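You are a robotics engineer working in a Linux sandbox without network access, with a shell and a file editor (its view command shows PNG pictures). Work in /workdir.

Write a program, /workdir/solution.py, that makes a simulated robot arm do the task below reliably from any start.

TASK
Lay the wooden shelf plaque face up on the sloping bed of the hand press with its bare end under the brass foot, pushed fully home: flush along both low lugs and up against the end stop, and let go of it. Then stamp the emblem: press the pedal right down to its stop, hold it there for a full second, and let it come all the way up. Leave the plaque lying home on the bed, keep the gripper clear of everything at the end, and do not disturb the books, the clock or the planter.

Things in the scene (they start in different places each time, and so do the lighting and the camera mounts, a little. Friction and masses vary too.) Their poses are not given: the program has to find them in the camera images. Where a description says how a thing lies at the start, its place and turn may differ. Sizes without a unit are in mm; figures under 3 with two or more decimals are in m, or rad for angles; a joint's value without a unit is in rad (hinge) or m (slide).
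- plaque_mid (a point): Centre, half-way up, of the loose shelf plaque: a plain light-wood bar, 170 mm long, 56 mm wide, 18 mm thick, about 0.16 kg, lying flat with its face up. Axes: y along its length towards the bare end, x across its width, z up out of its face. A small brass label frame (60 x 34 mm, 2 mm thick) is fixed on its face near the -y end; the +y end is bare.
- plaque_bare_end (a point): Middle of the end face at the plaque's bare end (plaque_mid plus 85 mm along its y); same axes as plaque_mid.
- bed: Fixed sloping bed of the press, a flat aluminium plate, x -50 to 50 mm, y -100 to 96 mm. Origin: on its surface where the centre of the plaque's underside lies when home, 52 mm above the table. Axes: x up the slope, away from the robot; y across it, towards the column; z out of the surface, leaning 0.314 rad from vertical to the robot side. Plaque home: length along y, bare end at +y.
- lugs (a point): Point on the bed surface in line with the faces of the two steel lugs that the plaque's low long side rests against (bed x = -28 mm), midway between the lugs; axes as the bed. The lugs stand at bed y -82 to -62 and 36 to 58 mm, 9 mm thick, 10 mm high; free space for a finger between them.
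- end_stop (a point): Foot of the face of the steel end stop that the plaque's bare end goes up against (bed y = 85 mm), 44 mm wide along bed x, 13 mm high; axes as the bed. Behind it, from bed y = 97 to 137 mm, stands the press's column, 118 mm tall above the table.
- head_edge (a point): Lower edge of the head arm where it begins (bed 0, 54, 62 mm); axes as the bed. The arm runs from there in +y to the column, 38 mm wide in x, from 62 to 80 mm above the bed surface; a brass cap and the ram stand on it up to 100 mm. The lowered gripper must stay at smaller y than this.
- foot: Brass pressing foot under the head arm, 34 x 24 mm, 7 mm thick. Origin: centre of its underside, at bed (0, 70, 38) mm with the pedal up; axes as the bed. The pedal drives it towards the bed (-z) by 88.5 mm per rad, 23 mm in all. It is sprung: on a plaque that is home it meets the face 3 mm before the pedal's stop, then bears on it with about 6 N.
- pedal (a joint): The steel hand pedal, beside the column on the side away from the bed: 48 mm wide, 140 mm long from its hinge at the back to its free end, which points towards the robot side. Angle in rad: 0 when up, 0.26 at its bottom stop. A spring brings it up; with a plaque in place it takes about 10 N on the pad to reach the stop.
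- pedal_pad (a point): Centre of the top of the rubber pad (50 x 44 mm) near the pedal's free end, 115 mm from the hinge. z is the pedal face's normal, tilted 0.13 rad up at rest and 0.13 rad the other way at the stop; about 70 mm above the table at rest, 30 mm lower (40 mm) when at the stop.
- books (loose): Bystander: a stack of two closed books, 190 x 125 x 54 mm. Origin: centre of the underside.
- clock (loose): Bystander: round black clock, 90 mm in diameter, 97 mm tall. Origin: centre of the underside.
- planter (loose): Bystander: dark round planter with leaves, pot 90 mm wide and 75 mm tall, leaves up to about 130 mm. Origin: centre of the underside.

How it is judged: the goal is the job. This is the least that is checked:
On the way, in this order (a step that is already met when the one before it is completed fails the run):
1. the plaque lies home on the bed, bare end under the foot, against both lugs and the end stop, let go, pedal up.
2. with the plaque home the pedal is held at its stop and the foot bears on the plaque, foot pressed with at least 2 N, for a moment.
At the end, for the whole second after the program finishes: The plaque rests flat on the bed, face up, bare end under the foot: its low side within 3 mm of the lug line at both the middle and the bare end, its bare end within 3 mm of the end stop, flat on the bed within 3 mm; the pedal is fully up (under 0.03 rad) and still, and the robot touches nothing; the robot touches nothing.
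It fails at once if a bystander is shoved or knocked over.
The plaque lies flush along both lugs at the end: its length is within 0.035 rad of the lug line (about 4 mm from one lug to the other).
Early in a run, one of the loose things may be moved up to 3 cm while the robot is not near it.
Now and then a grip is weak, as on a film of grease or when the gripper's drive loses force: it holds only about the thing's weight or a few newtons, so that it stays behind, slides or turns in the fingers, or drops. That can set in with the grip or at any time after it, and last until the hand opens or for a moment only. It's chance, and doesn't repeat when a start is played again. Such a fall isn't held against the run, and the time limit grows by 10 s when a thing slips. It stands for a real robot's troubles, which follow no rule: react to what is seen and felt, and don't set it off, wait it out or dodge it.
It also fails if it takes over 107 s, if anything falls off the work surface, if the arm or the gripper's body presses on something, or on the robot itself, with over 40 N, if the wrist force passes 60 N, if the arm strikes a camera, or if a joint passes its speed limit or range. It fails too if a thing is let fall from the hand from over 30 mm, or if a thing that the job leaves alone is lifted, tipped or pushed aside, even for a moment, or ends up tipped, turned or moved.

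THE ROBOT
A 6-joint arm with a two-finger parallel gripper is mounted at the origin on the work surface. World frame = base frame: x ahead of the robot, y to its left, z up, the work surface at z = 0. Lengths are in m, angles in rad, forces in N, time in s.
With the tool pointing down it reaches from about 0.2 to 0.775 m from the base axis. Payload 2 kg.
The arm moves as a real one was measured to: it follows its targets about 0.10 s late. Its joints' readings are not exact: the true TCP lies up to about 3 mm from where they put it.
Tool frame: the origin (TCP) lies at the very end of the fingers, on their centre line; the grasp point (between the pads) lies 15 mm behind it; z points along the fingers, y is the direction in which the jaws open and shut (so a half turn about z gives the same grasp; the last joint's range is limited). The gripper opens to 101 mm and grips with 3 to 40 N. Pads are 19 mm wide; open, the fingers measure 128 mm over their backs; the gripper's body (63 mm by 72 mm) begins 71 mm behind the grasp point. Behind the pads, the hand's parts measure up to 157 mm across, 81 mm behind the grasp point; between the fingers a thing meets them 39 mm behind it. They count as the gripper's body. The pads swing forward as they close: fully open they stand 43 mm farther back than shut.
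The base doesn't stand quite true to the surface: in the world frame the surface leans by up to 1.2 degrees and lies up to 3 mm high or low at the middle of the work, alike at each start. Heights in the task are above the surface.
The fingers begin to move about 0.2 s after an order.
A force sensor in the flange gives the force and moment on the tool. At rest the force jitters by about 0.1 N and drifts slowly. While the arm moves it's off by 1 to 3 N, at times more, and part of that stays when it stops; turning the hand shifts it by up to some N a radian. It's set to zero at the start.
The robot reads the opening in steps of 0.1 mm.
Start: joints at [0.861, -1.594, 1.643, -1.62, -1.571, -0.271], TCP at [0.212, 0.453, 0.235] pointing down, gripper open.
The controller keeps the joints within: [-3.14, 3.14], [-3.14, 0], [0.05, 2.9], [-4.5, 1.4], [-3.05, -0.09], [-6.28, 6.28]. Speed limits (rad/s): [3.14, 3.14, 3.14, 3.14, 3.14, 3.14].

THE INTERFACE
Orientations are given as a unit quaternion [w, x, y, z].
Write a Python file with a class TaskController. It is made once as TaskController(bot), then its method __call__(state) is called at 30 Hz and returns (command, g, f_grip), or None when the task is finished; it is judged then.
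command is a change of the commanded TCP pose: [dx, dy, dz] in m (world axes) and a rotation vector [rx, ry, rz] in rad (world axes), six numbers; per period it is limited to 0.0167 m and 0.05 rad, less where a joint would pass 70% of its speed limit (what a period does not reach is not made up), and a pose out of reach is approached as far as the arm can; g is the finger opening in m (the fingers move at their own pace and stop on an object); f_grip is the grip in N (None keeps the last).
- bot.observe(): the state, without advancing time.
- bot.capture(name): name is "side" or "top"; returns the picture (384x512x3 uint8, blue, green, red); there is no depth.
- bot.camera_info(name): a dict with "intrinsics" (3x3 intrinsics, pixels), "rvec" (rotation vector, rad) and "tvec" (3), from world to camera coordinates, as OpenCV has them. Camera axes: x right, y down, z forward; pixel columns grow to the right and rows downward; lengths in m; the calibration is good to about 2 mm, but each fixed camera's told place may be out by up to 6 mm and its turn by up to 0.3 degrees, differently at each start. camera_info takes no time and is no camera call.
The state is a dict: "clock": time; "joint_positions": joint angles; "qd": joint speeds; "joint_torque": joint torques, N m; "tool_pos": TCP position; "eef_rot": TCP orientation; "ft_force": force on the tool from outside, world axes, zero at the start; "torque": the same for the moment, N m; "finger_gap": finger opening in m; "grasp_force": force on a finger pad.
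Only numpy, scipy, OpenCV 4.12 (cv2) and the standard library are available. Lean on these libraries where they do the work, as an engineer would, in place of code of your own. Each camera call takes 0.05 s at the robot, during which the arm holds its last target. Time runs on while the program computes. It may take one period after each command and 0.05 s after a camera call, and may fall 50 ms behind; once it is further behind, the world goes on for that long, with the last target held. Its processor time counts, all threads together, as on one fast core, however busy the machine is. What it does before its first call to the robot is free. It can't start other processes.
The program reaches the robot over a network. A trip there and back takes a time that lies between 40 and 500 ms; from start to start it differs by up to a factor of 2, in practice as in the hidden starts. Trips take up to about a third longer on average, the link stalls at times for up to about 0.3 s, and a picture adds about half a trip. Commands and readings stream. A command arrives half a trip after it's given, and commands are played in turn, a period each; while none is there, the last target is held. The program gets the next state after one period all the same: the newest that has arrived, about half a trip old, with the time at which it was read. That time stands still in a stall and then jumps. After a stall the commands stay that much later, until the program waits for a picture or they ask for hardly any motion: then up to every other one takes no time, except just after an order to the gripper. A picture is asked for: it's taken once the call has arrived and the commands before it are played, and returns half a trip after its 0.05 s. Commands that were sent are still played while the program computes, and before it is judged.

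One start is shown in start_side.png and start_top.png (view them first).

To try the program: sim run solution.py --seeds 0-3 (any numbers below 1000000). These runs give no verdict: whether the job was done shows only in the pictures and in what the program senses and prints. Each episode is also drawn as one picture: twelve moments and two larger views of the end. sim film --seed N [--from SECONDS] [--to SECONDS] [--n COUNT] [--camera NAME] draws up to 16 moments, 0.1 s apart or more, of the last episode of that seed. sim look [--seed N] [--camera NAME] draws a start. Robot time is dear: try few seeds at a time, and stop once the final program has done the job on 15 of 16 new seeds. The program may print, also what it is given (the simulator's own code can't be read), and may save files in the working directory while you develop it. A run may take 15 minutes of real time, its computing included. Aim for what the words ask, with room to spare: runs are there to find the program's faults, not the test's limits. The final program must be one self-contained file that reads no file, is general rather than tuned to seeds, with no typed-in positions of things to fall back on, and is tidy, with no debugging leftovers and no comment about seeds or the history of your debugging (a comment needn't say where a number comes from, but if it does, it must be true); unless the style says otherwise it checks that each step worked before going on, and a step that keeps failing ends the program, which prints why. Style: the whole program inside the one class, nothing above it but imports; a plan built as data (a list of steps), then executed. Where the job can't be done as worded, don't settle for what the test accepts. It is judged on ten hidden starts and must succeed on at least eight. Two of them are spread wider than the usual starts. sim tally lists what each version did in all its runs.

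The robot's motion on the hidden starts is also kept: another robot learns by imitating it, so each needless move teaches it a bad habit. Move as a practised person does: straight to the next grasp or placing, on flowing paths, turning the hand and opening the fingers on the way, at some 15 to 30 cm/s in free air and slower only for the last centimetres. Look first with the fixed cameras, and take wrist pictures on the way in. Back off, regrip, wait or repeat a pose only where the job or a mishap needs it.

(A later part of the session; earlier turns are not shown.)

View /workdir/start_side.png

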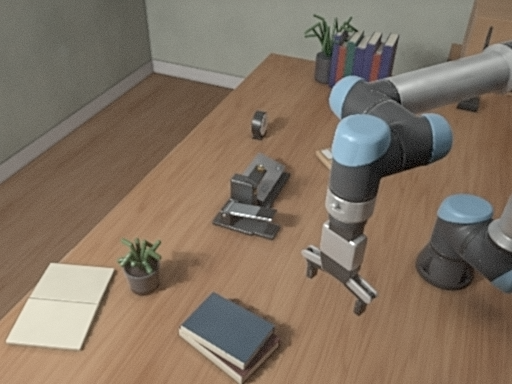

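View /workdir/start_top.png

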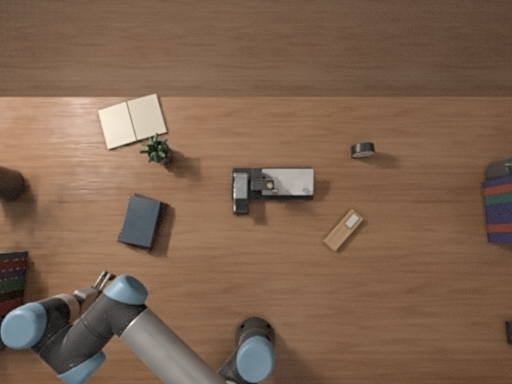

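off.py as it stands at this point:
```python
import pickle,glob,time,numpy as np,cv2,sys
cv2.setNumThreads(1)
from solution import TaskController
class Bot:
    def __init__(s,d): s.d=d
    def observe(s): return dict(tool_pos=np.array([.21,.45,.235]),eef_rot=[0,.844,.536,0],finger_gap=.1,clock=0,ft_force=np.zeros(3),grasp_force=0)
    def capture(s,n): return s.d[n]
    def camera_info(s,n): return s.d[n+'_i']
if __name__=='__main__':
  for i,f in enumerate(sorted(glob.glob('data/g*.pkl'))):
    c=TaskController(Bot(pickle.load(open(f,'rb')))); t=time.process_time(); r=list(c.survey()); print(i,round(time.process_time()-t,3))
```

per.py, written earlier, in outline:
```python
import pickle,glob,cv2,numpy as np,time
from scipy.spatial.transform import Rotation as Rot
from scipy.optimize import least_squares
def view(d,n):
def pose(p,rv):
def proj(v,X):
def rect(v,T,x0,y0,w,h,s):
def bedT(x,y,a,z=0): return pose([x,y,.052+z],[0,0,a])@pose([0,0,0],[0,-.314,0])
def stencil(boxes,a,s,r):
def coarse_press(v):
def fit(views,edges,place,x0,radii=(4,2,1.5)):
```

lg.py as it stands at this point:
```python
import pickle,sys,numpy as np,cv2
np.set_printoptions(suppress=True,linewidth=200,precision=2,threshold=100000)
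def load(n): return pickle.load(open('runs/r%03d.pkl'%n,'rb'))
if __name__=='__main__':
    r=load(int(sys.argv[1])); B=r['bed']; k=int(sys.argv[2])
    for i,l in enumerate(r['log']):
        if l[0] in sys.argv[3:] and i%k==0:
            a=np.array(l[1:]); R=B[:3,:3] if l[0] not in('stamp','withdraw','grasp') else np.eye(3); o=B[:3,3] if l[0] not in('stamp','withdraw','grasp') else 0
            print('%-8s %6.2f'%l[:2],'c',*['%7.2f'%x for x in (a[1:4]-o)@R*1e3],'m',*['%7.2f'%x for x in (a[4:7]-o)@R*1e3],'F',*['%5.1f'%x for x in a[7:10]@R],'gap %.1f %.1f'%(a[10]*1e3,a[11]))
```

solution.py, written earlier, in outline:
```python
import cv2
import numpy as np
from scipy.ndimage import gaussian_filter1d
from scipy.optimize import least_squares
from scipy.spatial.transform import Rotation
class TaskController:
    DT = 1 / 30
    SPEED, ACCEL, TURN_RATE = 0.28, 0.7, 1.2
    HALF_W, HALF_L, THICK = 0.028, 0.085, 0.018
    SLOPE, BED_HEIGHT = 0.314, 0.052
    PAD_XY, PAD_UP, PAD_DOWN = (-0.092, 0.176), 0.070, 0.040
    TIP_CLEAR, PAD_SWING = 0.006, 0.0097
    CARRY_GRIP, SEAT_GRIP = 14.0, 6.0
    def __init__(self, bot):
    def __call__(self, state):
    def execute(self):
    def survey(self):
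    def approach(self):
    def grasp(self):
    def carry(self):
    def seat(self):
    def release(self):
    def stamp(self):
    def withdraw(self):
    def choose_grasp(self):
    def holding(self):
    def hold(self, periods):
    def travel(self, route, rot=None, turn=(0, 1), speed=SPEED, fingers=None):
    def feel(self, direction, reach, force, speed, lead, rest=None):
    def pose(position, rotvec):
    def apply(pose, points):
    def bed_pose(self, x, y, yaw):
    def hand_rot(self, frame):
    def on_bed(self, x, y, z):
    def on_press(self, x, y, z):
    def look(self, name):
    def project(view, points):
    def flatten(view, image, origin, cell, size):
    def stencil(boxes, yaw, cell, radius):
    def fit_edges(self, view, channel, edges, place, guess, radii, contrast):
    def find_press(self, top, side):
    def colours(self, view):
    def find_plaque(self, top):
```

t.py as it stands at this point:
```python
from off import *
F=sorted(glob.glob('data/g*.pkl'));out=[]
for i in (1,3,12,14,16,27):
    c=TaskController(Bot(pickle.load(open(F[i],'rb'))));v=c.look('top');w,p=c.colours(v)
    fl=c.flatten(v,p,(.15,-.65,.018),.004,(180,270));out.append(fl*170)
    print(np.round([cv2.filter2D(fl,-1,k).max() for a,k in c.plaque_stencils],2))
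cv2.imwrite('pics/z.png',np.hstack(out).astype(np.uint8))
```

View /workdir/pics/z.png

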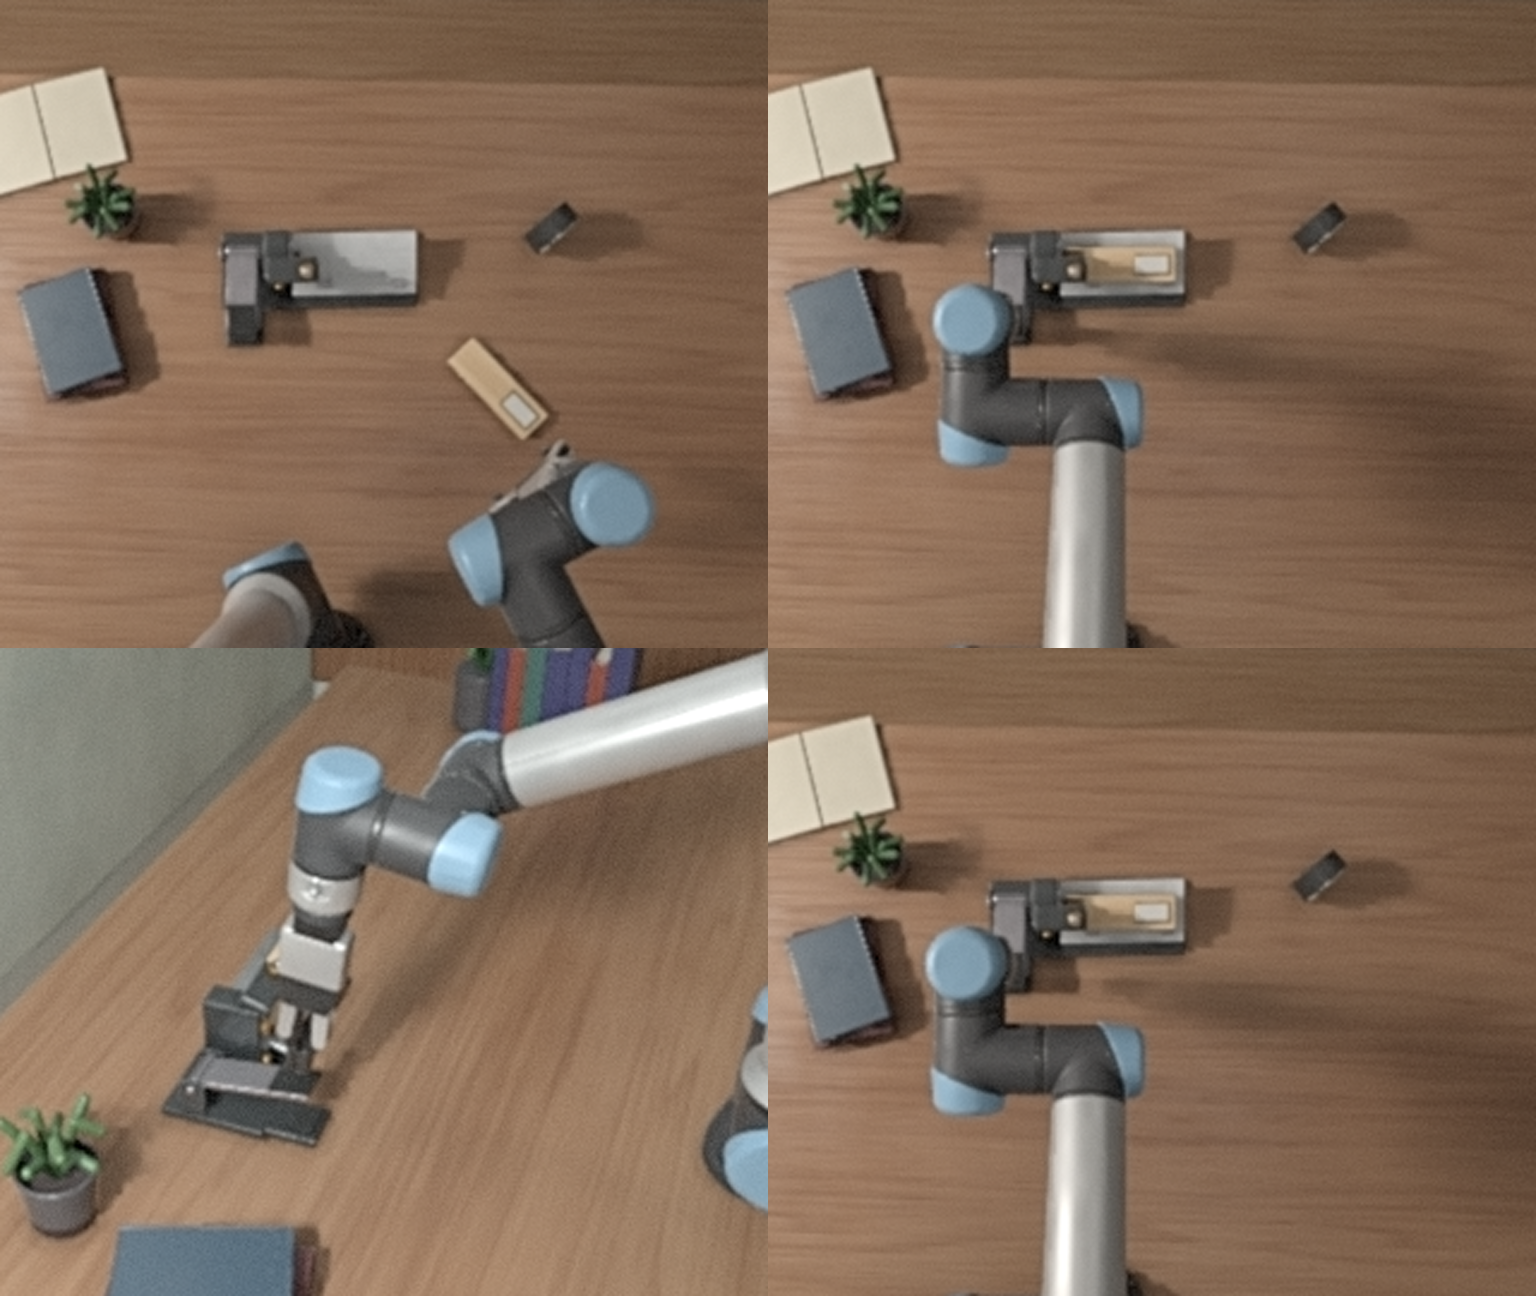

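```bash
cd /workdir; cat > t.py <<'E'
from off import *
from per import rect
import io,contextlib
out=[]
for f in sorted(glob.glob('data/g*.pkl')):
    c=TaskController(Bot(pickle.load(open(f,'rb'))))
    with contextlib.redirect_stdout(io.StringIO()): list(c.survey())
    v=c.look('top'); T=c.plaque.copy(); T[:3,3]+=[0,0,.019]-c.shift
    out.append(rect(dict(img=v['image'],P=v['matrix']),T,-.05,-.1,101,201,.001))
A=np.mean(out,0); np.set_printoptions(linewidth=200,suppress=True)
print(np.c_[np.arange(-100,101),A[:,45:56].mean(1).round()][np.r_[8:95:2,176:194:2]].T)
print(np.c_[np.arange(-50,51),A[40:65].mean(0).round()][16:86:2].T)
E
python3 t.py
```

```text
[[-92. -90. -88. -86. -84. -82. -80. -78. -76. -74. -72. -70. -68. -66. -64. -62. -60. -58. -56. -54. -52. -50. -48. -46. -44. -42. -40. -38. -36. -34. -32. -30. -28. -26. -24. -22. -20. -18. -16.
  -14. -12. -10.  -8.  -6.  76.  78.  80.  82.  84.  86.  88.  90.  92.]
 [ 47.  47.  55.  70.  87.  97. 101. 105. 116. 134. 151. 161. 166. 167. 167. 167. 166. 166. 167. 167. 166. 166. 166. 166. 166. 167. 167. 167. 166. 166. 166. 165. 162. 156. 145. 131. 118. 110. 107.
  107. 107. 108. 108. 108. 111. 113. 114. 111. 103.  88.  74.  66.  66.]
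 [ 67.  68.  76.  91. 108. 118. 121. 124. 134. 151. 166. 175. 178. 178. 177. 177. 176. 176. 176. 176. 176. 176. 176. 176. 176. 176. 177. 177. 177. 178. 178. 179. 178. 174. 165. 153. 143. 137. 135.
  136. 136. 137. 138. 138. 141. 142. 142. 139. 129. 114.  99.  91.  89.]
 [ 94.  95. 102. 116. 131. 140. 142. 143. 151. 166. 179. 187. 188. 187. 186. 185. 184. 184. 184. 184. 184. 184. 184. 184. 184. 184. 184. 185. 186. 187. 189. 190. 191. 189. 182. 172. 164. 160. 160.
  162. 164. 166. 167. 167. 170. 172. 172. 169. 160. 145. 130. 122. 122.]]
[[-34. -32. -30. -28. -26. -24. -22. -20. -18. -16. -14. -12. -10.  -8.  -6.  -4.  -2.   0.   2.   4.   6.   8.  10.  12.  14.  16.  18.  20.  22.  24.  26.  28.  30.  32.  34.]
 [ 52.  56.  68.  86. 102. 111. 111. 107. 103. 106. 119. 137. 152. 161. 165. 166. 167. 167. 167. 167. 166. 163. 155. 140. 122. 107. 103. 107. 111. 111. 102.  87.  71.  61.  58.]
 [ 74.  78.  92. 110. 127. 136. 136. 131. 126. 127. 138. 154. 167. 174. 177. 177. 176. 176. 176. 177. 177. 175. 169. 157. 140. 128. 125. 130. 135. 135. 127. 111.  95.  84.  81.]
 [103. 107. 120. 138. 154. 162. 161. 154. 147. 146. 155. 168. 180. 185. 186. 185. 184. 183. 183. 185. 186. 186. 181. 171. 156. 146. 146. 153. 160. 161. 154. 140. 124. 114. 112.]]
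```

```bash
cd /workdir; cat > solution.py <<'E'
import cv2
import numpy as np
from scipy.ndimage import gaussian_filter1d
from scipy.optimize import least_squares, linprog
from scipy.spatial.transform import Rotation


class TaskController:
    """Lays the plaque home on the press's bed and stamps it.

    The cameras place things to some millimetres; the last of the way, into the corner of bed, lugs
    and end stop, and down to the pedal's stop, goes by feel. Each step of the plan is a generator
    that yields TCP targets and returns None, or what went wrong. Units: m, rad, N, s.

    Frames (4x4): `bed` as in the task; `press` upright, on the table under the bed's origin;
    `plaque` at the centre of the plaque's underside.
    """

    DT = 1 / 30
    SPEED, ACCEL, TURN_RATE = 0.28, 0.7, 1.2
    TRIES = 4

    HALF_W, HALF_L, THICK = 0.028, 0.085, 0.018
    LABEL_Y, LABEL_HALF_W, LABEL_HALF_L = -0.049, 0.013, 0.0255  # the white inside the brass frame
    SLOPE, BED_HEIGHT = 0.314, 0.052
    PAD_X, PAD_Y, PAD_UP, PAD_DOWN = -0.092, 0.176, 0.070, 0.040
    # Parts of the press as boxes (x0, x1, y0, y1, top), in the bed frame ...
    PLATE = (-0.05, 0.05, -0.1, 0.096, 0.0)
    LUGS = [(-0.037, -0.028, -0.082, -0.062, 0.01), (-0.037, -0.028, 0.036, 0.058, 0.01)]
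    HEAD = (-0.019, 0.019, 0.054, 0.137, 0.1)
    # ... and in the press frame.
    BASE = (-0.068, 0.052, -0.102, 0.205, 0.008)

    # Gripping the plaque, the fingertips stay 5 mm above its underside and stand 9.7 mm behind the TCP.
    GRASP_Z = 0.005 - 0.0097
    CARRY_GRIP, SEAT_GRIP = 15.0, 7.0  # seated lightly, the plaque gives in the fingers before forces grow

    def __init__(self, bot):
        self.bot = bot
        self.plan = [
            # name, action, remedy if it fails, step at which to go on after the remedy
            ("survey", self.survey, None, "survey"),
            ("approach", self.approach, self.stand_back, "survey"),
            ("grasp", self.grasp, self.let_go, "approach"),
            ("carry", self.carry, self.let_go, "approach"),
            ("seat", self.seat, self.let_go, "approach"),
            ("release", self.release, None, "release"),
            ("inspect", self.inspect, self.leave_pedal, "approach"),
            ("stamp", self.stamp, self.lift_off_pedal, "stamp"),
            ("withdraw", self.withdraw, self.leave_pedal, "approach"),
        ]
        self.press_stencils = [
            (yaw,
             self.stencil([(-.09, .07, -.125, .23, -1), (-.135, -.07, .12, .23, -1),
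                           (-.06, .045, -.1, .2, 1), (-.11, 0, .15, .2, 1)], yaw, 0.006, 45),
             self.stencil([(-.062, .06, -.115, .135, -1), (-.045, .045, -.098, .06, 1)], yaw, 0.006, 25))
            for yaw in np.arange(-1.5, 1.51, 0.1)]
        self.plaque_stencils = [
            (yaw, self.stencil([(-.048, .048, -.105, .105, -1), (-.033, .033, -.09, .09, 0),
                                (-.029, .029, -.086, .086, 1)], yaw, 0.004, 29))
            for yaw in np.arange(0, np.pi, np.pi / 30)]

        self.state = bot.observe()
        self.pos = np.array(self.state["tool_pos"], float)  # commanded pose
        self.rot = Rotation.from_quat(self.state["eef_rot"], scalar_first=True)
        self.start = self.pos
        self.opening, self.grip = self.state["finger_gap"], self.CARRY_GRIP
        self.press = self.bed = self.plaque = self.clock = None
        self.shift = np.zeros(3)  # from where the top camera sees a thing to where it is taken to be
        self.flip, self.offset = 1, 0.0  # which way round, and where along the plaque, it is gripped
        self.targets = self.execute()

    def __call__(self, state):
        self.state = state
        target = next(self.targets, None)
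        if target is None:
            return None
        pos, rot = target
        command = np.r_[pos - self.pos, (rot * self.rot.inv()).as_rotvec()]
        self.pos, self.rot = pos, rot
        return command, self.opening, self.grip

    def execute(self):
        names = [step[0] for step in self.plan]
        failures = dict.fromkeys(names, 0)
        index = 0
        while index < len(self.plan):
            self.step, action, remedy, resume = self.plan[index]
            fault = yield from action()
            if fault is None:
                index += 1
                continue
            failures[self.step] += 1
            print(f"{self.step} failed at {self.state['clock']:.1f} s: {fault}")
            if remedy:
                yield from remedy()
            if failures[self.step] >= self.TRIES:
                print(f"Giving up: {self.step} keeps failing.")
                return
            index = names.index(resume)
        print("Done: the plaque is stamped and lies home.")

    # ------------------------------------------------------------------ steps

    def survey(self):
        top = self.look("top")
        fault = self.find_press(top, self.look("side")) or self.find_plaque(top)
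        if not fault:
            self.find_clock(top)
        yield from self.hold()
        return fault

    def approach(self):
        """Come up to the plaque, just short of hiding it from the top camera, and see where it is now."""
        x, y, _ = self.plaque[:3, 3]
        x = min(x - 0.11, self.eye[0] + 0.65 * (x - 0.14 - self.eye[0]))
        spot = np.array([max(x, np.sqrt(max(0.27 ** 2 - y ** 2, 0.02))), y, 0.12 + self.plaque[2, 3]])
        over = (self.pos + spot) / 2
        over[2] = max(self.pos[2], spot[2])
        _, rot = self.choose_grasp()
        yield from self.travel([(over, 1.0), spot], rot)
        top = self.look("top")
        fault = self.find_plaque(top, near=self.plaque[:2, 3])
        if not fault:
            self.find_clock(top)
        return fault

    def grasp(self):
        pos, rot = self.choose_grasp()
        yield from self.travel([(pos + 0.12 * self.plaque[:3, 2], 0.075), pos], rot, turn=(0, 0.6))
        self.opening, self.grip = 0.04, self.CARRY_GRIP
        yield from self.wait(lambda: self.state["finger_gap"] < 2 * self.HALF_W + 0.001, 2.0)
        return self.check_grip()

    def carry(self):
        """Bring the plaque down clear of the foot and slide it under, to just off the lugs and the bed."""
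        ready = self.over_bed(0.010, -0.014, 0.0045)
        lying = np.linalg.inv(self.bed) @ self.plaque
        if lying[1, 3] > -0.06 and abs(lying[2, 3]) < 0.015 and lying[1, 1] > 0.8:
            self.grip = self.SEAT_GRIP
            lift = self.pos + (0.013 - lying[2, 3]) * self.bed[:3, 2]
            route, turn = [(lift, 0.005), (self.over_bed(0.010, min(lying[1, 3], -0.02), 0.013), 0.008), ready], (0.3, 0.8)
            speed = 0.06
        else:
            lift, gate = self.pos.copy(), self.over_bed(0.010, -0.078, 0.05)
            lift[2] = gate[2] = max(self.carry_height(gate), self.pos[2] + 0.04)
            route = [(lift, 0.035), (gate, 0.06), (self.over_bed(0.010, -0.042, 0.011), 0.015), ready]
            rise = lift[2] - self.pos[2]
            turn = (0.85 * rise / (rise + np.linalg.norm(gate - lift) + 0.08), 0.82)
            speed = self.SPEED
        for target in self.travel(route, self.hand_rot(self.bed), turn, speed):
            if self.check_grip():
                return self.check_grip()
            if np.linalg.norm(target[0] - ready) < 0.13:
                self.grip = self.SEAT_GRIP
            yield target

    def seat(self):
        """Push into the corner. Each of the three directions stops where it meets its face."""
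        axes = self.bed[:3, :3] * [-1, 1, -1]  # columns: towards the lugs, the end stop, the bed
        speed = np.array([0.008, 0.010, 0.0045])
        lead = np.array([0.004, 0.005, 0.0022])  # how far the target may run ahead of the hand
        limit = self.over_bed(-0.015, 0.018, -0.009) @ axes
        target = self.pos @ axes
        met, unloaded = np.zeros(3, bool), None
        deadline = self.state["clock"] + 10
        while self.state["clock"] < deadline:
            if self.check_grip():
                return self.check_grip()
            reached, force = self.state["tool_pos"] @ axes, -self.state["ft_force"] @ axes
            if unloaded is None and np.all(target - reached < lead + 0.002):
                unloaded = force
            if unloaded is not None:
                load = force - unloaded
                friction = 0.6 * np.sqrt(load @ load - load ** 2 + 1e-9)
                meets = ~met & (load > 3 + friction)
                target[meets] = reached[meets] - 0.0001
                met |= meets
                step = np.clip(np.minimum(reached + lead, limit) - target, 0, speed * self.DT)
                target += step * ~met
            yield axes @ target, self.rot
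            if np.all(met | (reached > limit - 0.0005)):
                print("seat", self.state["clock"], met, ((axes @ target - self.over_bed(0, 0, 0)) @ self.bed[:3, :3] * 1000).round(1))
                break
        if not met[0]:
            return "the lugs were not felt"

    def release(self):
        """Let go and go round the head arm to the pedal, shutting the fingers on the way."""
        self.opening = 0.074
        if not (yield from self.wait(lambda: self.state["finger_gap"] > 0.058, 2.5)):
            return "the fingers did not open"
        clear = self.pos + 0.075 * self.bed[:3, 2]
        route = [(clear, 0.04), (self.on_press(-0.115, 0.04, 0.135), 0.06),
                 (self.over_pad(0.125), 0.05), self.over_pad(self.PAD_UP + 0.015)]
        height = self.pos[2]
        for target in self.travel(route, self.hand_rot(self.press @ self.pose([0, 0, 0], [0, -0.13, 0])), (0.25, 0.9)):
            if target[0][2] > height + 0.05:
                self.opening = 0.0
            yield target

    def inspect(self):
        fault = self.find_plaque(self.look("top"), near=self.bed[:2, 3])
        yield from self.hold()
        if fault:
            return fault
        lying = np.linalg.inv(self.bed) @ self.plaque
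        x, y, skew = lying[0, 3], lying[1, 3], np.arctan2(lying[1, 0], lying[0, 0])
        print("lies", round(x * 1000, 1), round(y * 1000, 1), round(skew, 3))
        if max(abs(x), abs(y)) > 0.0025 or abs(skew) > 0.03:
            return f"the plaque is off home by {1000 * x:.1f}, {1000 * y:.1f} mm and {skew:.3f} rad"

    def stamp(self):
        """Press until the force shows the stop, easing off as the foot's spring is felt, and hold."""
        unloaded = self.state["ft_force"][2]
        yield from self.travel([self.over_pad(self.PAD_DOWN + 0.004)], speed=0.08)
        deadline, since = self.state["clock"] + 8, None
        while since is None or self.state["clock"] < since + 1.1:
            load, height = self.state["ft_force"][2] - unloaded, self.state["tool_pos"][2]
            if self.state["clock"] > deadline or height < self.PAD_DOWN - 0.012:
                return "the pedal's stop was not felt"
            if load > 14 and since is None:
                since = self.state["clock"]
                print("stop", since, height)
            if load < 12:
                since = None
            lead = 0.0012 + 0.0005 * np.clip(7 - load, 0, 4)
            step = np.clip(self.pos[2] - height + lead, 0, 0.006 * self.DT) if since is None else 0
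            if load > 26 and self.pos[2] < height - 0.0008:
                step = -0.0001
            yield self.pos - [0, 0, step], self.rot
        if height > self.PAD_DOWN + 0.009:
            return "the pedal stopped short"

    def withdraw(self):
        yield from self.travel([self.over_pad(self.PAD_UP + 0.05)], speed=0.15)
        return (yield from self.inspect())

    # --------------------------------------------------------------- remedies

    def let_go(self):
        """Open and back off. The plaque is then looked for below where the hand was."""
        self.plaque[:2, 3] = self.state["tool_pos"][:2]
        low = self.pos[2] < 0.075 and not self.check_grip()
        self.opening = 0.08
        if low:
            yield from self.wait(lambda: self.state["finger_gap"] > 0.062, 2.0)
        back = -self.rot.apply([0, 0, 1])
        if self.pos[2] < 0.13:
            yield from self.travel([self.pos + back * (0.14 - self.pos[2]) / back[2]])

    def stand_back(self):
        up = np.r_[self.pos[:2], self.start[2]]
        yield from self.travel([(up, 0.08), self.start])

    def lift_off_pedal(self):
        yield from self.travel([self.over_pad(self.PAD_UP + 0.015)], speed=0.15)
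        yield from self.hold(15)

    def leave_pedal(self):
        yield from self.travel([self.on_press(self.PAD_X - 0.03, self.PAD_Y, 0.18)])

    # --------------------------------------------------------------- grasping

    def choose_grasp(self):
        """Pick the place along the plaque, and the opening, that keep the hand clear of press and clock."""
        self.flip = 1 if self.rot.apply([0, 1, 0]) @ self.plaque[:3, 0] >= 0 else -1
        things = [self.apply(self.bed, self.box_top(box)) for box in [self.PLATE, self.HEAD] + self.LUGS]
        if self.clock is not None:
            things.append(self.clock)
        x, y, z = self.apply(np.linalg.inv(self.plaque), np.vstack(things)).T

        def merit(choice):
            opening, offset = choice
            hand = [(opening / 2 + 0.014, 0.011, 0.004), (opening / 2 + 0.029, 0.017, 0.042), (0.04, 0.036, 0.078)]
            room = min(np.hypot(np.maximum(abs(x) - across, 0), np.maximum(abs(y - offset) - along, 0))[z > low].min(initial=0.012)
                       for across, along, low in hand)
            return room - 0.1 * abs(offset) + 0.3 * opening

        self.opening, self.offset = max(((opening, offset) for opening in (0.082, 0.074)
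                                         for offset in np.arange(-0.018, 0.013, 0.006)), key=merit)
        print("grasp", self.opening, round(self.offset, 3), "room", round(merit((self.opening, self.offset)) + 0.1 * abs(self.offset) - 0.3 * self.opening, 4))
        return self.apply(self.plaque, [0, self.offset, self.GRASP_Z]), self.hand_rot(self.plaque)

    def carry_height(self, goal):
        """High enough for the bed, and for the clock if the plaque sweeps near it."""
        if self.clock is None:
            return 0.125
        way = np.linspace(self.pos, goal, 12)[:, None, :2]
        return 0.125 if np.linalg.norm(way - self.clock[:, :2], axis=2).min() < 0.11 else 0.1

    def check_grip(self):
        gap = self.state["finger_gap"]
        if abs(gap - 2 * self.HALF_W) > 0.004:
            return f"the plaque is not in the fingers (gap {1000 * gap:.0f} mm)"

    # ----------------------------------------------------------------- motion

    def hold(self, periods=1):
        for _ in range(periods):
            yield self.pos, self.rot

    def wait(self, condition, timeout):
        deadline = self.state["clock"] + timeout
        while not condition() and self.state["clock"] < deadline:
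            yield from self.hold()
        return condition()

    def travel(self, route, rot=None, turn=(0, 1), speed=SPEED):
        """One smooth move. route: (corner, length rounded off) pairs, then the goal.
        The hand turns to `rot` over the stretch `turn`, given in shares of the way."""
        corners = [corner for corner, _ in route[:-1]] + [route[-1]]
        points, t = [self.pos], np.linspace(0, 1, 16)[:, None]
        for i, (corner, blend) in enumerate(route[:-1]):
            before, after = points[-1] - corner, corners[i + 1] - corner
            before = before * min(1, blend / (np.linalg.norm(before) + 1e-9))
            after = after * min(1 if i == len(route) - 2 else 0.6, blend / (np.linalg.norm(after) + 1e-9))
            points.extend(corner + (1 - t) ** 2 * before + t ** 2 * after)
        points = np.array(points + [route[-1]])
        arc = np.r_[0, np.cumsum(np.linalg.norm(np.diff(points, axis=0), axis=1) + 1e-9)]
        s = np.linspace(0, arc[-1], 200)

        first = self.rot
        spin = np.zeros(3) if rot is None else (rot * first.inv()).as_rotvec()
        turned = gaussian_filter1d(np.interp(s / s[-1], turn, (0, 1)), 6, mode="nearest")
        turned = (turned - turned[0]) / (turned[-1] - turned[0])

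        middle = (s[1:] + s[:-1]) / 2
        pace = np.minimum(speed, np.sqrt(2 * self.ACCEL * np.minimum(middle, 0.6 * (s[-1] - middle))))
        times = np.r_[0, np.cumsum(np.maximum(np.diff(s) / pace, np.diff(turned) * np.linalg.norm(spin) / self.TURN_RATE))]
        along = np.interp(np.arange(-1, times[-1] / self.DT + 2) * self.DT, times, s)
        poses = np.column_stack([np.interp(along, arc, axis) for axis in points.T] + [np.interp(along, s, turned)])
        poses = gaussian_filter1d(poses, 1.2, axis=0, mode="nearest", radius=2)
        poses[-1] = [*points[-1], 1]
        for pose in poses[1:]:
            yield pose[:3], Rotation.from_rotvec(spin * pose[3]) * first

    # --------------------------------------------------------------- geometry

    @staticmethod
    def pose(position, rotvec):
        matrix = np.eye(4)
        matrix[:3, :3], matrix[:3, 3] = cv2.Rodrigues(np.array(rotvec, float))[0], position
        return matrix

    @staticmethod
    def apply(frame, points):
        return np.asarray(points) @ frame[:3, :3].T + frame[:3, 3]

    @staticmethod
    def box_top(box, spacing=0.005):
        x0, x1, y0, y1, z = box
        x, y = np.meshgrid(np.linspace(x0, x1, int((x1 - x0) / spacing) + 2), np.linspace(y0, y1, int((y1 - y0) / spacing) + 2))
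        return np.column_stack([x.ravel(), y.ravel(), np.full(x.size, z)])

    def bed_pose(self, x, y, yaw):
        return self.pose([x, y, self.BED_HEIGHT], [0, 0, yaw]) @ self.pose([0, 0, 0], [0, -self.SLOPE, 0])

    def hand_rot(self, frame):
        """The hand pointing down the frame's z, with the jaws along its x."""
        x, y, z = frame[:3, :3].T
        return Rotation.from_matrix(np.column_stack([self.flip * y, self.flip * x, -z]))

    def over_bed(self, x, y, z):
        """The TCP position that holds the plaque at (x, y, z) from home."""
        return self.apply(self.bed, [x, y + self.offset, z + self.GRASP_Z])

    def on_press(self, x, y, z):
        return self.apply(self.press, [x, y, z])

    def over_pad(self, height):
        return self.on_press(self.PAD_X, self.PAD_Y, height)

    def settle(self, centre, yaw):
        """The pose of a plaque that rests, as low as it can, on the table and the press at this place."""
        level = self.pose([*centre[:2], 0], [0, 0, yaw])
        lugs = [(x0, x1 - 0.005, *rest) for x0, x1, *rest in self.LUGS]
        ground = [self.apply(self.bed, self.box_top(box)) for box in [self.PLATE] + lugs]
        ground = self.apply(np.linalg.inv(level), np.vstack(ground + [self.apply(self.press, self.box_top(self.BASE))]))
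        ground = ground[(abs(ground[:, 0]) < self.HALF_W - 0.002) & (abs(ground[:, 1]) < self.HALF_L - 0.002)]
        if len(ground) == 0:
            return level
        x, y, z = np.vstack([ground, self.box_top((-self.HALF_W, self.HALF_W, -self.HALF_L, self.HALF_L, 0), 1)]).T
        height, dx, dy = linprog([1, 0, 0], -np.column_stack([np.ones_like(x), x, y]), -z, bounds=(None, None)).x
        tilt = Rotation.align_vectors([[-dx, -dy, 1], [0, 1, dy]], [[0, 0, 1], [0, 1, 0]], weights=[np.inf, 1])[0]
        return level @ self.pose([0, 0, height], tilt.as_rotvec())

    # ----------------------------------------------------------------- vision

    def look(self, name):
        image = self.bot.capture(name).astype(np.float32)
        info = self.bot.camera_info(name)
        turn = cv2.Rodrigues(np.array(info["rvec"], float))[0]
        view = {"image": image, "blue": image[..., 0].copy(),
                "matrix": info["intrinsics"] @ np.c_[turn, info["tvec"]], "eye": -turn.T @ info["tvec"]}
        if name == "top":
            self.add_colour_maps(view)
        return view

    def add_colour_maps(self, view):
        """warmth: 1 on the table, 0 on grey. pale: wood that is yellower and lighter than the table."""
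        blue, green, red = cv2.split(np.log(cv2.GaussianBlur(view["image"], (0, 0), 0.6) + 5))
        red_blue, red_green = (np.median(self.flatten(view, red - other, (0.2, -0.5, 0), 0.01, (60, 100)))
                               for other in (blue, green))
        warmth = (red - blue) / red_blue
        yellow = warmth * red_green - (red - green)
        light = green - np.log(cv2.medianBlur(view["image"][..., 1].astype(np.uint8), 61) + np.float32(5))
        wood = np.clip((warmth - 0.35) / 0.25, 0, 1) * (red - green > 0.08)
        view.update(warmth=warmth, light=light,
                    pale=wood * (np.clip(yellow / 0.04, 0, 1) + 0.5 * np.clip(light / 0.25, 0, 1)))

    @staticmethod
    def project(view, points):
        pixels = points @ view["matrix"][:, :3].T + view["matrix"][:, 3]
        return pixels[..., :2] / pixels[..., 2:]

    @staticmethod
    def flatten(view, image, origin, cell, size):
        """The image on a level grid that starts at `origin`: columns along world x, rows along y."""
        grid = np.array([[cell, 0, origin[0]], [0, cell, origin[1]], [0, 0, origin[2]], [0, 0, 1]])
        return cv2.warpPerspective(image, view["matrix"] @ grid, size, flags=cv2.INTER_LINEAR | cv2.WARP_INVERSE_MAP,
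                                   borderMode=cv2.BORDER_REPLICATE)

    @staticmethod
    def stencil(boxes, yaw, cell, radius):
        """A filter kernel: the mean over the boxes marked 1 less the mean over those marked -1."""
        x, y = np.meshgrid(*[np.arange(-radius, radius + 1) * cell] * 2)
        u, v = np.cos(yaw) * x + np.sin(yaw) * y, np.cos(yaw) * y - np.sin(yaw) * x
        marks = np.zeros(x.shape)
        for u0, u1, v0, v1, mark in boxes:
            marks[(u >= u0) & (u <= u1) & (v >= v0) & (v <= v1)] = mark
        return ((marks > 0) / (marks > 0).sum() - (marks < 0) / (marks < 0).sum()).astype(np.float32)

    def fit_edges(self, view, edges, place, guess, radii):
        """Fit the pose place(params) to edges in the image, searched within each of `radii` pixels in turn.
        edges: (map, least contrast, start, end), with the map higher on the left, seen from above.
        Returns the parameters and the share of edge pieces that fit."""
        params = np.array(guess, float)
        for radius in radii:
            frame, rows, total = place(params), [], 0
            offsets = np.arange(-radius - 0.5, radius + 0.51, 0.125)
            for channel, contrast, start, end in edges:
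                pieces = max(1, int(np.linalg.norm(np.subtract(end, start)) / 0.018))
                total += pieces
                points = np.linspace(start, end, 5 * pieces)
                pixels = self.project(view, self.apply(frame, points))
                du, dv = pixels[-1] - pixels[0]
                normal = np.array([-dv, du]) / np.hypot(du, dv)
                taps = (pixels[:, None] + offsets[:, None] * normal).astype(np.float32)
                profiles = cv2.remap(view[channel], taps, None, cv2.INTER_CUBIC).reshape(pieces, 5, -1).mean(1)
                for point, pixel, fall in zip(points[2::5], pixels[2::5], profiles[:, :-8] - profiles[:, 8:]):
                    k = fall.argmax()
                    if fall[k] > contrast and 0 < k < len(fall) - 1:
                        rows.append([*point, *normal, pixel @ normal + offsets[k + 4]])
            if len(rows) < 6:
                return params, 0.0
            rows = np.array(rows)
            fit = least_squares(
                lambda p: (self.project(view, self.apply(place(p), rows[:, :3])) * rows[:, 3:5]).sum(1) - rows[:, 5],
                params, loss="soft_l1", f_scale=0.2, x_scale=0.01, ftol=1e-4, max_nfev=20)
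            params = fit.x
        return params, (abs(fit.fun) < 0.6).sum() / total

    def find_press(self, top, side):
        """Match the press's grey shape and bright bed, then fit the bed's edges in both cameras."""
        origin, cell = np.array([0.1, -0.6, 0.05]), 0.006
        blue, _, red = cv2.split(np.log(self.flatten(top, top["image"], origin, cell, (140, 200)) + 8))
        grey = np.clip(1 - abs(red - blue) / 0.45, 0, 1)
        best = (-1,)
        for yaw, shape, plate in self.press_stencils:
            match = cv2.filter2D(grey, -1, shape) + 0.5 * np.minimum(cv2.filter2D(blue, -1, plate), 1)
            _, score, _, at = cv2.minMaxLoc(match)
            best = max(best, (score, *(origin[:2] + cell * np.array(at)), yaw))
        edges = [("blue", 3, (.05, -.095, 0), (.05, .06, 0)), ("blue", 3, (-.05, .09, 0), (-.05, -.095, 0)),
                 ("blue", 3, (-.045, -.1, 0), (.045, -.1, 0))]
        seen, support = self.fit_edges(top, edges, lambda p: self.bed_pose(*p), best[1:], (4, 2, 1.5))
        if best[0] < 0.5 or support < 0.55:
            return "the press is not to be seen"
        second, support = self.fit_edges(side, edges, lambda p: self.bed_pose(*p), seen, (6, 3, 1.5))
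        if support > 0.55 and np.all(abs(second - seen) < [0.022, 0.025, 0.03]):
            self.shift[:2] = (second - seen)[:2] * [0.5, 0.3]  # the side camera looks along y, and judges it less well
        print("press", seen.round(4), ((second - seen) * 1000).round(1), round(support, 2))
        self.eye = top["eye"]
        self.press = self.pose(np.r_[seen[:2], 0] + self.shift, [0, 0, seen[2]])
        self.bed = self.bed_pose(*self.press[:2, 3], seen[2])

    def find_plaque(self, top, near=None):
        """Match the pale bar and the label in it, rest it on what lies below, then fit its edges."""
        cell = 0.004
        corner, size = ((0.15, -0.65), (180, 270)) if near is None else (near - 0.22, (110, 110))
        origin = np.r_[corner, self.THICK]
        pale = self.flatten(top, top["pale"], origin, cell, size)
        bar = cv2.morphologyEx(pale, cv2.MORPH_CLOSE, np.ones((9, 9)))
        best = (-1,)
        for yaw, outline in self.plaque_stencils:
            _, score, _, at = cv2.minMaxLoc(cv2.filter2D(bar, -1, outline))
            best = max(best, (score, at, yaw))
        score, at, yaw = best
        white = np.clip(self.flatten(top, top["light"], origin, cell, size) / 0.2 + 1, 0, 1)
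        inside = cv2.ellipse(np.zeros(bar.shape, np.uint8), (at, (10, 46), np.degrees(yaw)), 1, -1)
        _, label_score, _, label_at = cv2.minMaxLoc(cv2.GaussianBlur((bar - pale) * white, (0, 0), 2.5), inside)
        if score < 0.25:
            return "the plaque is not to be seen"
        if label_score < 0.15:
            return "the plaque shows no label, so it does not lie face up"
        if np.subtract(at, label_at) @ [-np.sin(yaw), np.cos(yaw)] < 0:
            yaw += np.pi

        ray = origin + cell * np.r_[label_at, 0] - self.eye
        label = [0, self.LABEL_Y, self.THICK]
        frame = self.pose([0, 0, 0], [0, 0, yaw])
        for _ in range(3):
            height = self.apply(frame, label)[2]
            centre = self.eye + ray * (height - self.eye[2]) / ray[2] - frame[:3, :3] @ label
            frame = self.settle(centre + self.shift, yaw)

        w, h, a, top_z = self.HALF_W, self.THICK, self.LABEL_HALF_W, self.THICK + 0.001
        y0, y1 = self.LABEL_Y - self.LABEL_HALF_L, self.LABEL_Y + self.LABEL_HALF_L
        edges = [("pale", 0.08, (w, -.078, h), (w, .045, h)), ("pale", 0.08, (-w, .045, h), (-w, -.078, h)),
                 ("blue", 4, (a, y0 + .006, top_z), (a, y1 - .006, top_z)), ("blue", 4, (-a, y1 - .006, top_z), (-a, y0 + .006, top_z)),
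                 ("blue", 4, (-.007, y0, top_z), (.007, y0, top_z)), ("blue", 4, (.007, y1, top_z), (-.007, y1, top_z))]
        for radii in ((3, 2), (1.5,)):
            frame[:3, 3] -= self.shift
            move, support = self.fit_edges(top, edges, lambda p: frame @ self.pose([p[0], p[1], 0], [0, 0, p[2]]), (0, 0, 0), radii)
            frame = frame @ self.pose([move[0], move[1], 0], [0, 0, move[2]])
            frame = self.settle(frame[:3, 3] + self.shift, np.arctan2(-frame[0, 1], frame[1, 1]))
        print("plaque", round(score, 2), round(label_score, 2), round(support, 2), (frame[:3, 3] - self.shift).round(4), round(np.arctan2(-frame[0, 1], frame[1, 1]), 3), frame[:2, 2].round(2))
        if support < 0.4:
            return "the plaque's edges do not fit"
        self.plaque = frame

    def find_clock(self, top):
        """Keep points on the clock: the grey blob of its size nearest the plaque, or nearest where it last stood."""
        origin, cell = np.array([0.15, -0.7, 0.052]), 0.004
        grey = (self.flatten(top, top["warmth"], origin, cell, (190, 300)) < 0.68).astype(np.uint8)
        for frame, box in ((self.press, (-.075, .06, -.11, .21, 0)), (self.plaque, (-.04, .04, -.1, .1, 0))):
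            outline = (self.apply(frame, self.box_top(box, 1)) - self.shift - origin)[:, :2] / cell
            cv2.fillConvexPoly(grey, cv2.convexHull(outline.round().astype(np.int32)), 0)
        grey = cv2.morphologyEx(grey, cv2.MORPH_OPEN, np.ones((3, 3)))
        expected, reach = (self.plaque[:2, 3], 0.5) if self.clock is None else (self.clock.mean(0)[:2], 0.045)
        for contour in cv2.findContours(grey, cv2.RETR_EXTERNAL, cv2.CHAIN_APPROX_SIMPLE)[0]:
            at, sides, angle = cv2.minAreaRect(contour)
            centre = origin + cell * np.r_[at, 0] + self.shift
            distance = np.linalg.norm(centre[:2] - expected)
            if 0.055 < cell * max(sides) < 0.125 and distance < reach:
                reach = distance
                turn, depth = np.meshgrid(np.linspace(0, 2 * np.pi, 40, endpoint=False), np.linspace(-0.02, 0.02, 5))
                rim = np.dstack([0.046 * np.cos(turn), depth, 0.046 * np.sin(turn)]).reshape(-1, 3)
                self.clock = self.apply(self.pose(centre, [0, 0, np.radians(angle + 90 * (sides[1] > sides[0]))]), rim)
                print("clock", centre.round(3), np.round(sides) * 4)
E
cat > off.py <<'E'
import pickle,glob,time,numpy as np,cv2,sys
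cv2.setNumThreads(1)
from solution import TaskController
class Bot:
    def __init__(s,d): s.d=d
    def observe(s): return dict(tool_pos=np.array([.21,.45,.235]),eef_rot=[0,.844,.536,0],finger_gap=.1,clock=0,ft_force=np.zeros(3),grasp_force=0)
    def capture(s,n): return s.d[n]
    def camera_info(s,n): return s.d[n+'_i']
if __name__=='__main__':
  ims=[]
  for i,f in enumerate(sorted(glob.glob('data/g*.pkl'))):
    c=TaskController(Bot(pickle.load(open(f,'rb')))); t=time.process_time(); print('--',i); r=list(c.survey()); c.choose_grasp(); print(round(time.process_time()-t,3))
    v=c.look('top'); im=cv2.resize(v['image'].astype(np.uint8),None,fx=3,fy=3,interpolation=cv2.INTER_CUBIC)
    P=np.vstack([c.clock[::3],c.apply(c.plaque,c.box_top((-.028,.028,-.085,.085,.018),1)),c.apply(c.plaque,[[s*(c.opening/2+.029),c.offset+t*.017,.05] for s in(-1,1) for t in (-1,1)])])
    for u in c.project(v,P-c.shift): cv2.circle(im,tuple((u*3+1).round().astype(int)),1,(0,255,0),-1)
    u=(c.project(v,(c.plaque[:3,3]*2+c.clock.mean(0))/3)*3).astype(int); ims.append(im[u[1]-130:u[1]+130,u[0]-115:u[0]+115])
  cv2.imwrite('pics/z.png',np.vstack([np.hstack(ims[i:i+7]) for i in range(0,28,7)]))
E
python3 off.py | grep -v press | paste -sd' ' | sed 's/-- /\n/g'
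cat > t.py <<'E'
from off import *
from lg import load
r=load(0); b=Bot({'top':r['ims'][0][2],'top_i':r['ims'][0][3],'side':r['ims'][1][2],'side_i':r['ims'][1][3]})
c=TaskController(b); list(c.survey())
for k in (3,5):
    b.d['top']=r['ims'][k][2]; t=time.process_time(); list(c.inspect()); print(time.process_time()-t)
E
python3 t.py
```

View /workdir/pics/z.png

```text

0 plaque 0.78 0.81 0.89 [ 0.5287 -0.2388  0.    ] 0.627 [0. 0.] clock [0.546 0.159 0.052] [64. 48.] clock [ 0.667 -0.401  0.052] [44. 76.] grasp 0.082 0.0 room 0.012 0.364 
1 plaque 1.04 1.19 0.72 [ 0.432  -0.3749  0.    ] -0.432 [0. 0.] clock [ 0.693 -0.401  0.052] [44. 76.] grasp 0.082 0.0 room 0.012 0.352 
2 plaque 0.87 0.82 0.94 [ 0.4208 -0.1913  0.    ] -0.683 [0. 0.] clock [0.562 0.111 0.052] [60. 48.] clock [ 0.672 -0.367  0.052] [44. 72.] grasp 0.082 0.0 room 0.012 0.349 
3 plaque 1.0 0.96 0.78 [ 0.4035 -0.2573  0.    ] -0.788 [0. 0.] clock [0.508 0.142 0.052] [60. 44.] clock [ 0.679 -0.347  0.052] [44. 72.] grasp 0.082 0.0 room 0.012 0.342 
4 plaque 0.98 0.94 0.83 [ 0.4555 -0.318   0.    ] -0.311 [0. 0.] clock [0.515 0.159 0.052] [60. 44.] clock [ 0.671 -0.359  0.052] [72. 52.] grasp 0.082 0.0 room 0.012 0.349 
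5 plaque 1.04 0.92 1.0 [ 0.4051 -0.3368  0.    ] -1.018 [0. 0.] clock [ 0.634 -0.344  0.052] [48. 76.] grasp 0.082 0.0 room 0.012 0.349 
6 plaque 0.71 0.7 0.89 [ 0.5595 -0.2914  0.    ] -0.477 [0. 0.] clock [ 0.637 -0.382  0.052] [32. 64.] grasp 0.082 0.012 room 0.0075 0.346 
7 plaque 1.16 1.12 0.78 [ 0.4343 -0.2812  0.    ] 0.44 [0. 0.] clock [0.406 0.184 0.052] [64. 44.] clock [ 0.649 -0.37   0.052] [48. 76.] grasp 0.082 0.0 room 0.012 0.341 
8 plaque 0.82 0.9 1.0 [ 0.4312 -0.3384  0.    ] -0.551 [0. 0.] clock [0.458 0.125 0.052] [64. 40.] clock [ 0.65  -0.358  0.052] [40. 68.] grasp 0.082 0.0 room 0.012 0.344 
9 plaque 0.86 0.84 0.78 [ 0.4099 -0.3532  0.    ] -0.445 [0. 0.] clock [ 0.674 -0.367  0.052] [48. 80.] grasp 0.082 0.0 room 0.012 0.34 
10 plaque 0.72 0.68 1.0 [ 0.5769 -0.2233  0.    ] 0.932 [0. 0.] clock [0.592 0.08  0.052] [56. 52.] clock [ 0.661 -0.365  0.052] [48. 64.] grasp 0.082 0.0 room 0.012 0.348 
11 plaque 0.96 0.97 0.67 [ 0.4064 -0.3937  0.    ] 0.589 [0. 0.] clock [ 0.647 -0.374  0.052] [48. 72.] grasp 0.082 0.0 room 0.012 0.352 
12 plaque 0.94 0.87 0.56 [ 0.5388 -0.2932  0.    ] -0.326 [0. 0.] clock [0.483 0.2   0.052] [64. 44.] clock [ 0.625 -0.365  0.052] [48. 72.] grasp 0.074 0.012 room 0.0041 0.346 
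13 plaque 1.11 0.99 0.94 [ 0.4649 -0.1579  0.    ] -0.913 [0. 0.] clock [0.472 0.266 0.052] [68. 44.] clock [ 0.66  -0.377  0.052] [64. 48.] grasp 0.082 0.0 room 0.012 0.34 
14 plaque 0.89 0.96 0.67 [ 0.3497 -0.3871  0.    ] 0.375 [0. 0.] clock [ 0.706 -0.356  0.052] [48. 68.] grasp 0.082 0.0 room 0.012 0.345 
15 plaque 1.09 0.98 0.72 [ 0.5202 -0.2736  0.    ] -0.194 [0. 0.] clock [0.563 0.195 0.052] [68. 48.] grasp 0.082 0.0 room 0.012 0.344 
16 plaque 0.9 1.01 0.83 [ 0.37   -0.3875  0.    ] 0.659 [0. 0.] clock [ 0.622 -0.359  0.052] [52. 68.] grasp 0.082 0.0 room 0.012 0.352 
17 plaque 1.01 0.97 1.0 [ 0.4904 -0.3402  0.    ] 0.068 [0. 0.] clock [ 0.662 -0.351  0.052] [72. 48.] grasp 0.082 0.0 room 0.012 0.339 
18 plaque 0.88 0.78 0.39 [ 0.5033 -0.2763  0.    ] 0.133 [0. 0.]
press [ 0.62 -0.03  0.04] [ 0.6 -1.5 15.3] 0.7
plaque 1.0 0.96 0.78 [ 0.4  -0.26  0.  ] -0.788 [0. 0.]
clock [0.51 0.14 0.05] [60. 44.]
clock [ 0.68 -0.35  0.05] [44. 72.]
plaque 0.92 0.77 1.0 [ 0.62 -0.03  0.05] 0.014 [-0.31 -0.01]
lies 0.9 2.4 -0.029
0.10830287999999988
plaque 0.92 0.78 0.94 [ 0.62 -0.03  0.05] 0.005 [-0.31 -0.01]
lies 1.4 2.4 -0.039
0.09550076499999993
Traceback (most recent call last):
  File "/workdir/off.py", line 12, in <module>
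    c=TaskController(Bot(pickle.load(open(f,'rb')))); t=time.process_time(); print('--',i); r=list(c.survey()); c.choose_grasp(); print(round(time.process_time()-t,3))
                                                                                                                ~~~~~~~~~~~~~~^^
  File "/workdir/solution.py", line 267, in choose_grasp
    self.flip = 1 if self.rot.apply([0, 1, 0]) @ self.plaque[:3, 0] >= 0 else -1
                                                 ~~~~~~~~~~~^^^^^^^
TypeError: 'NoneType' object is not subscriptable
```

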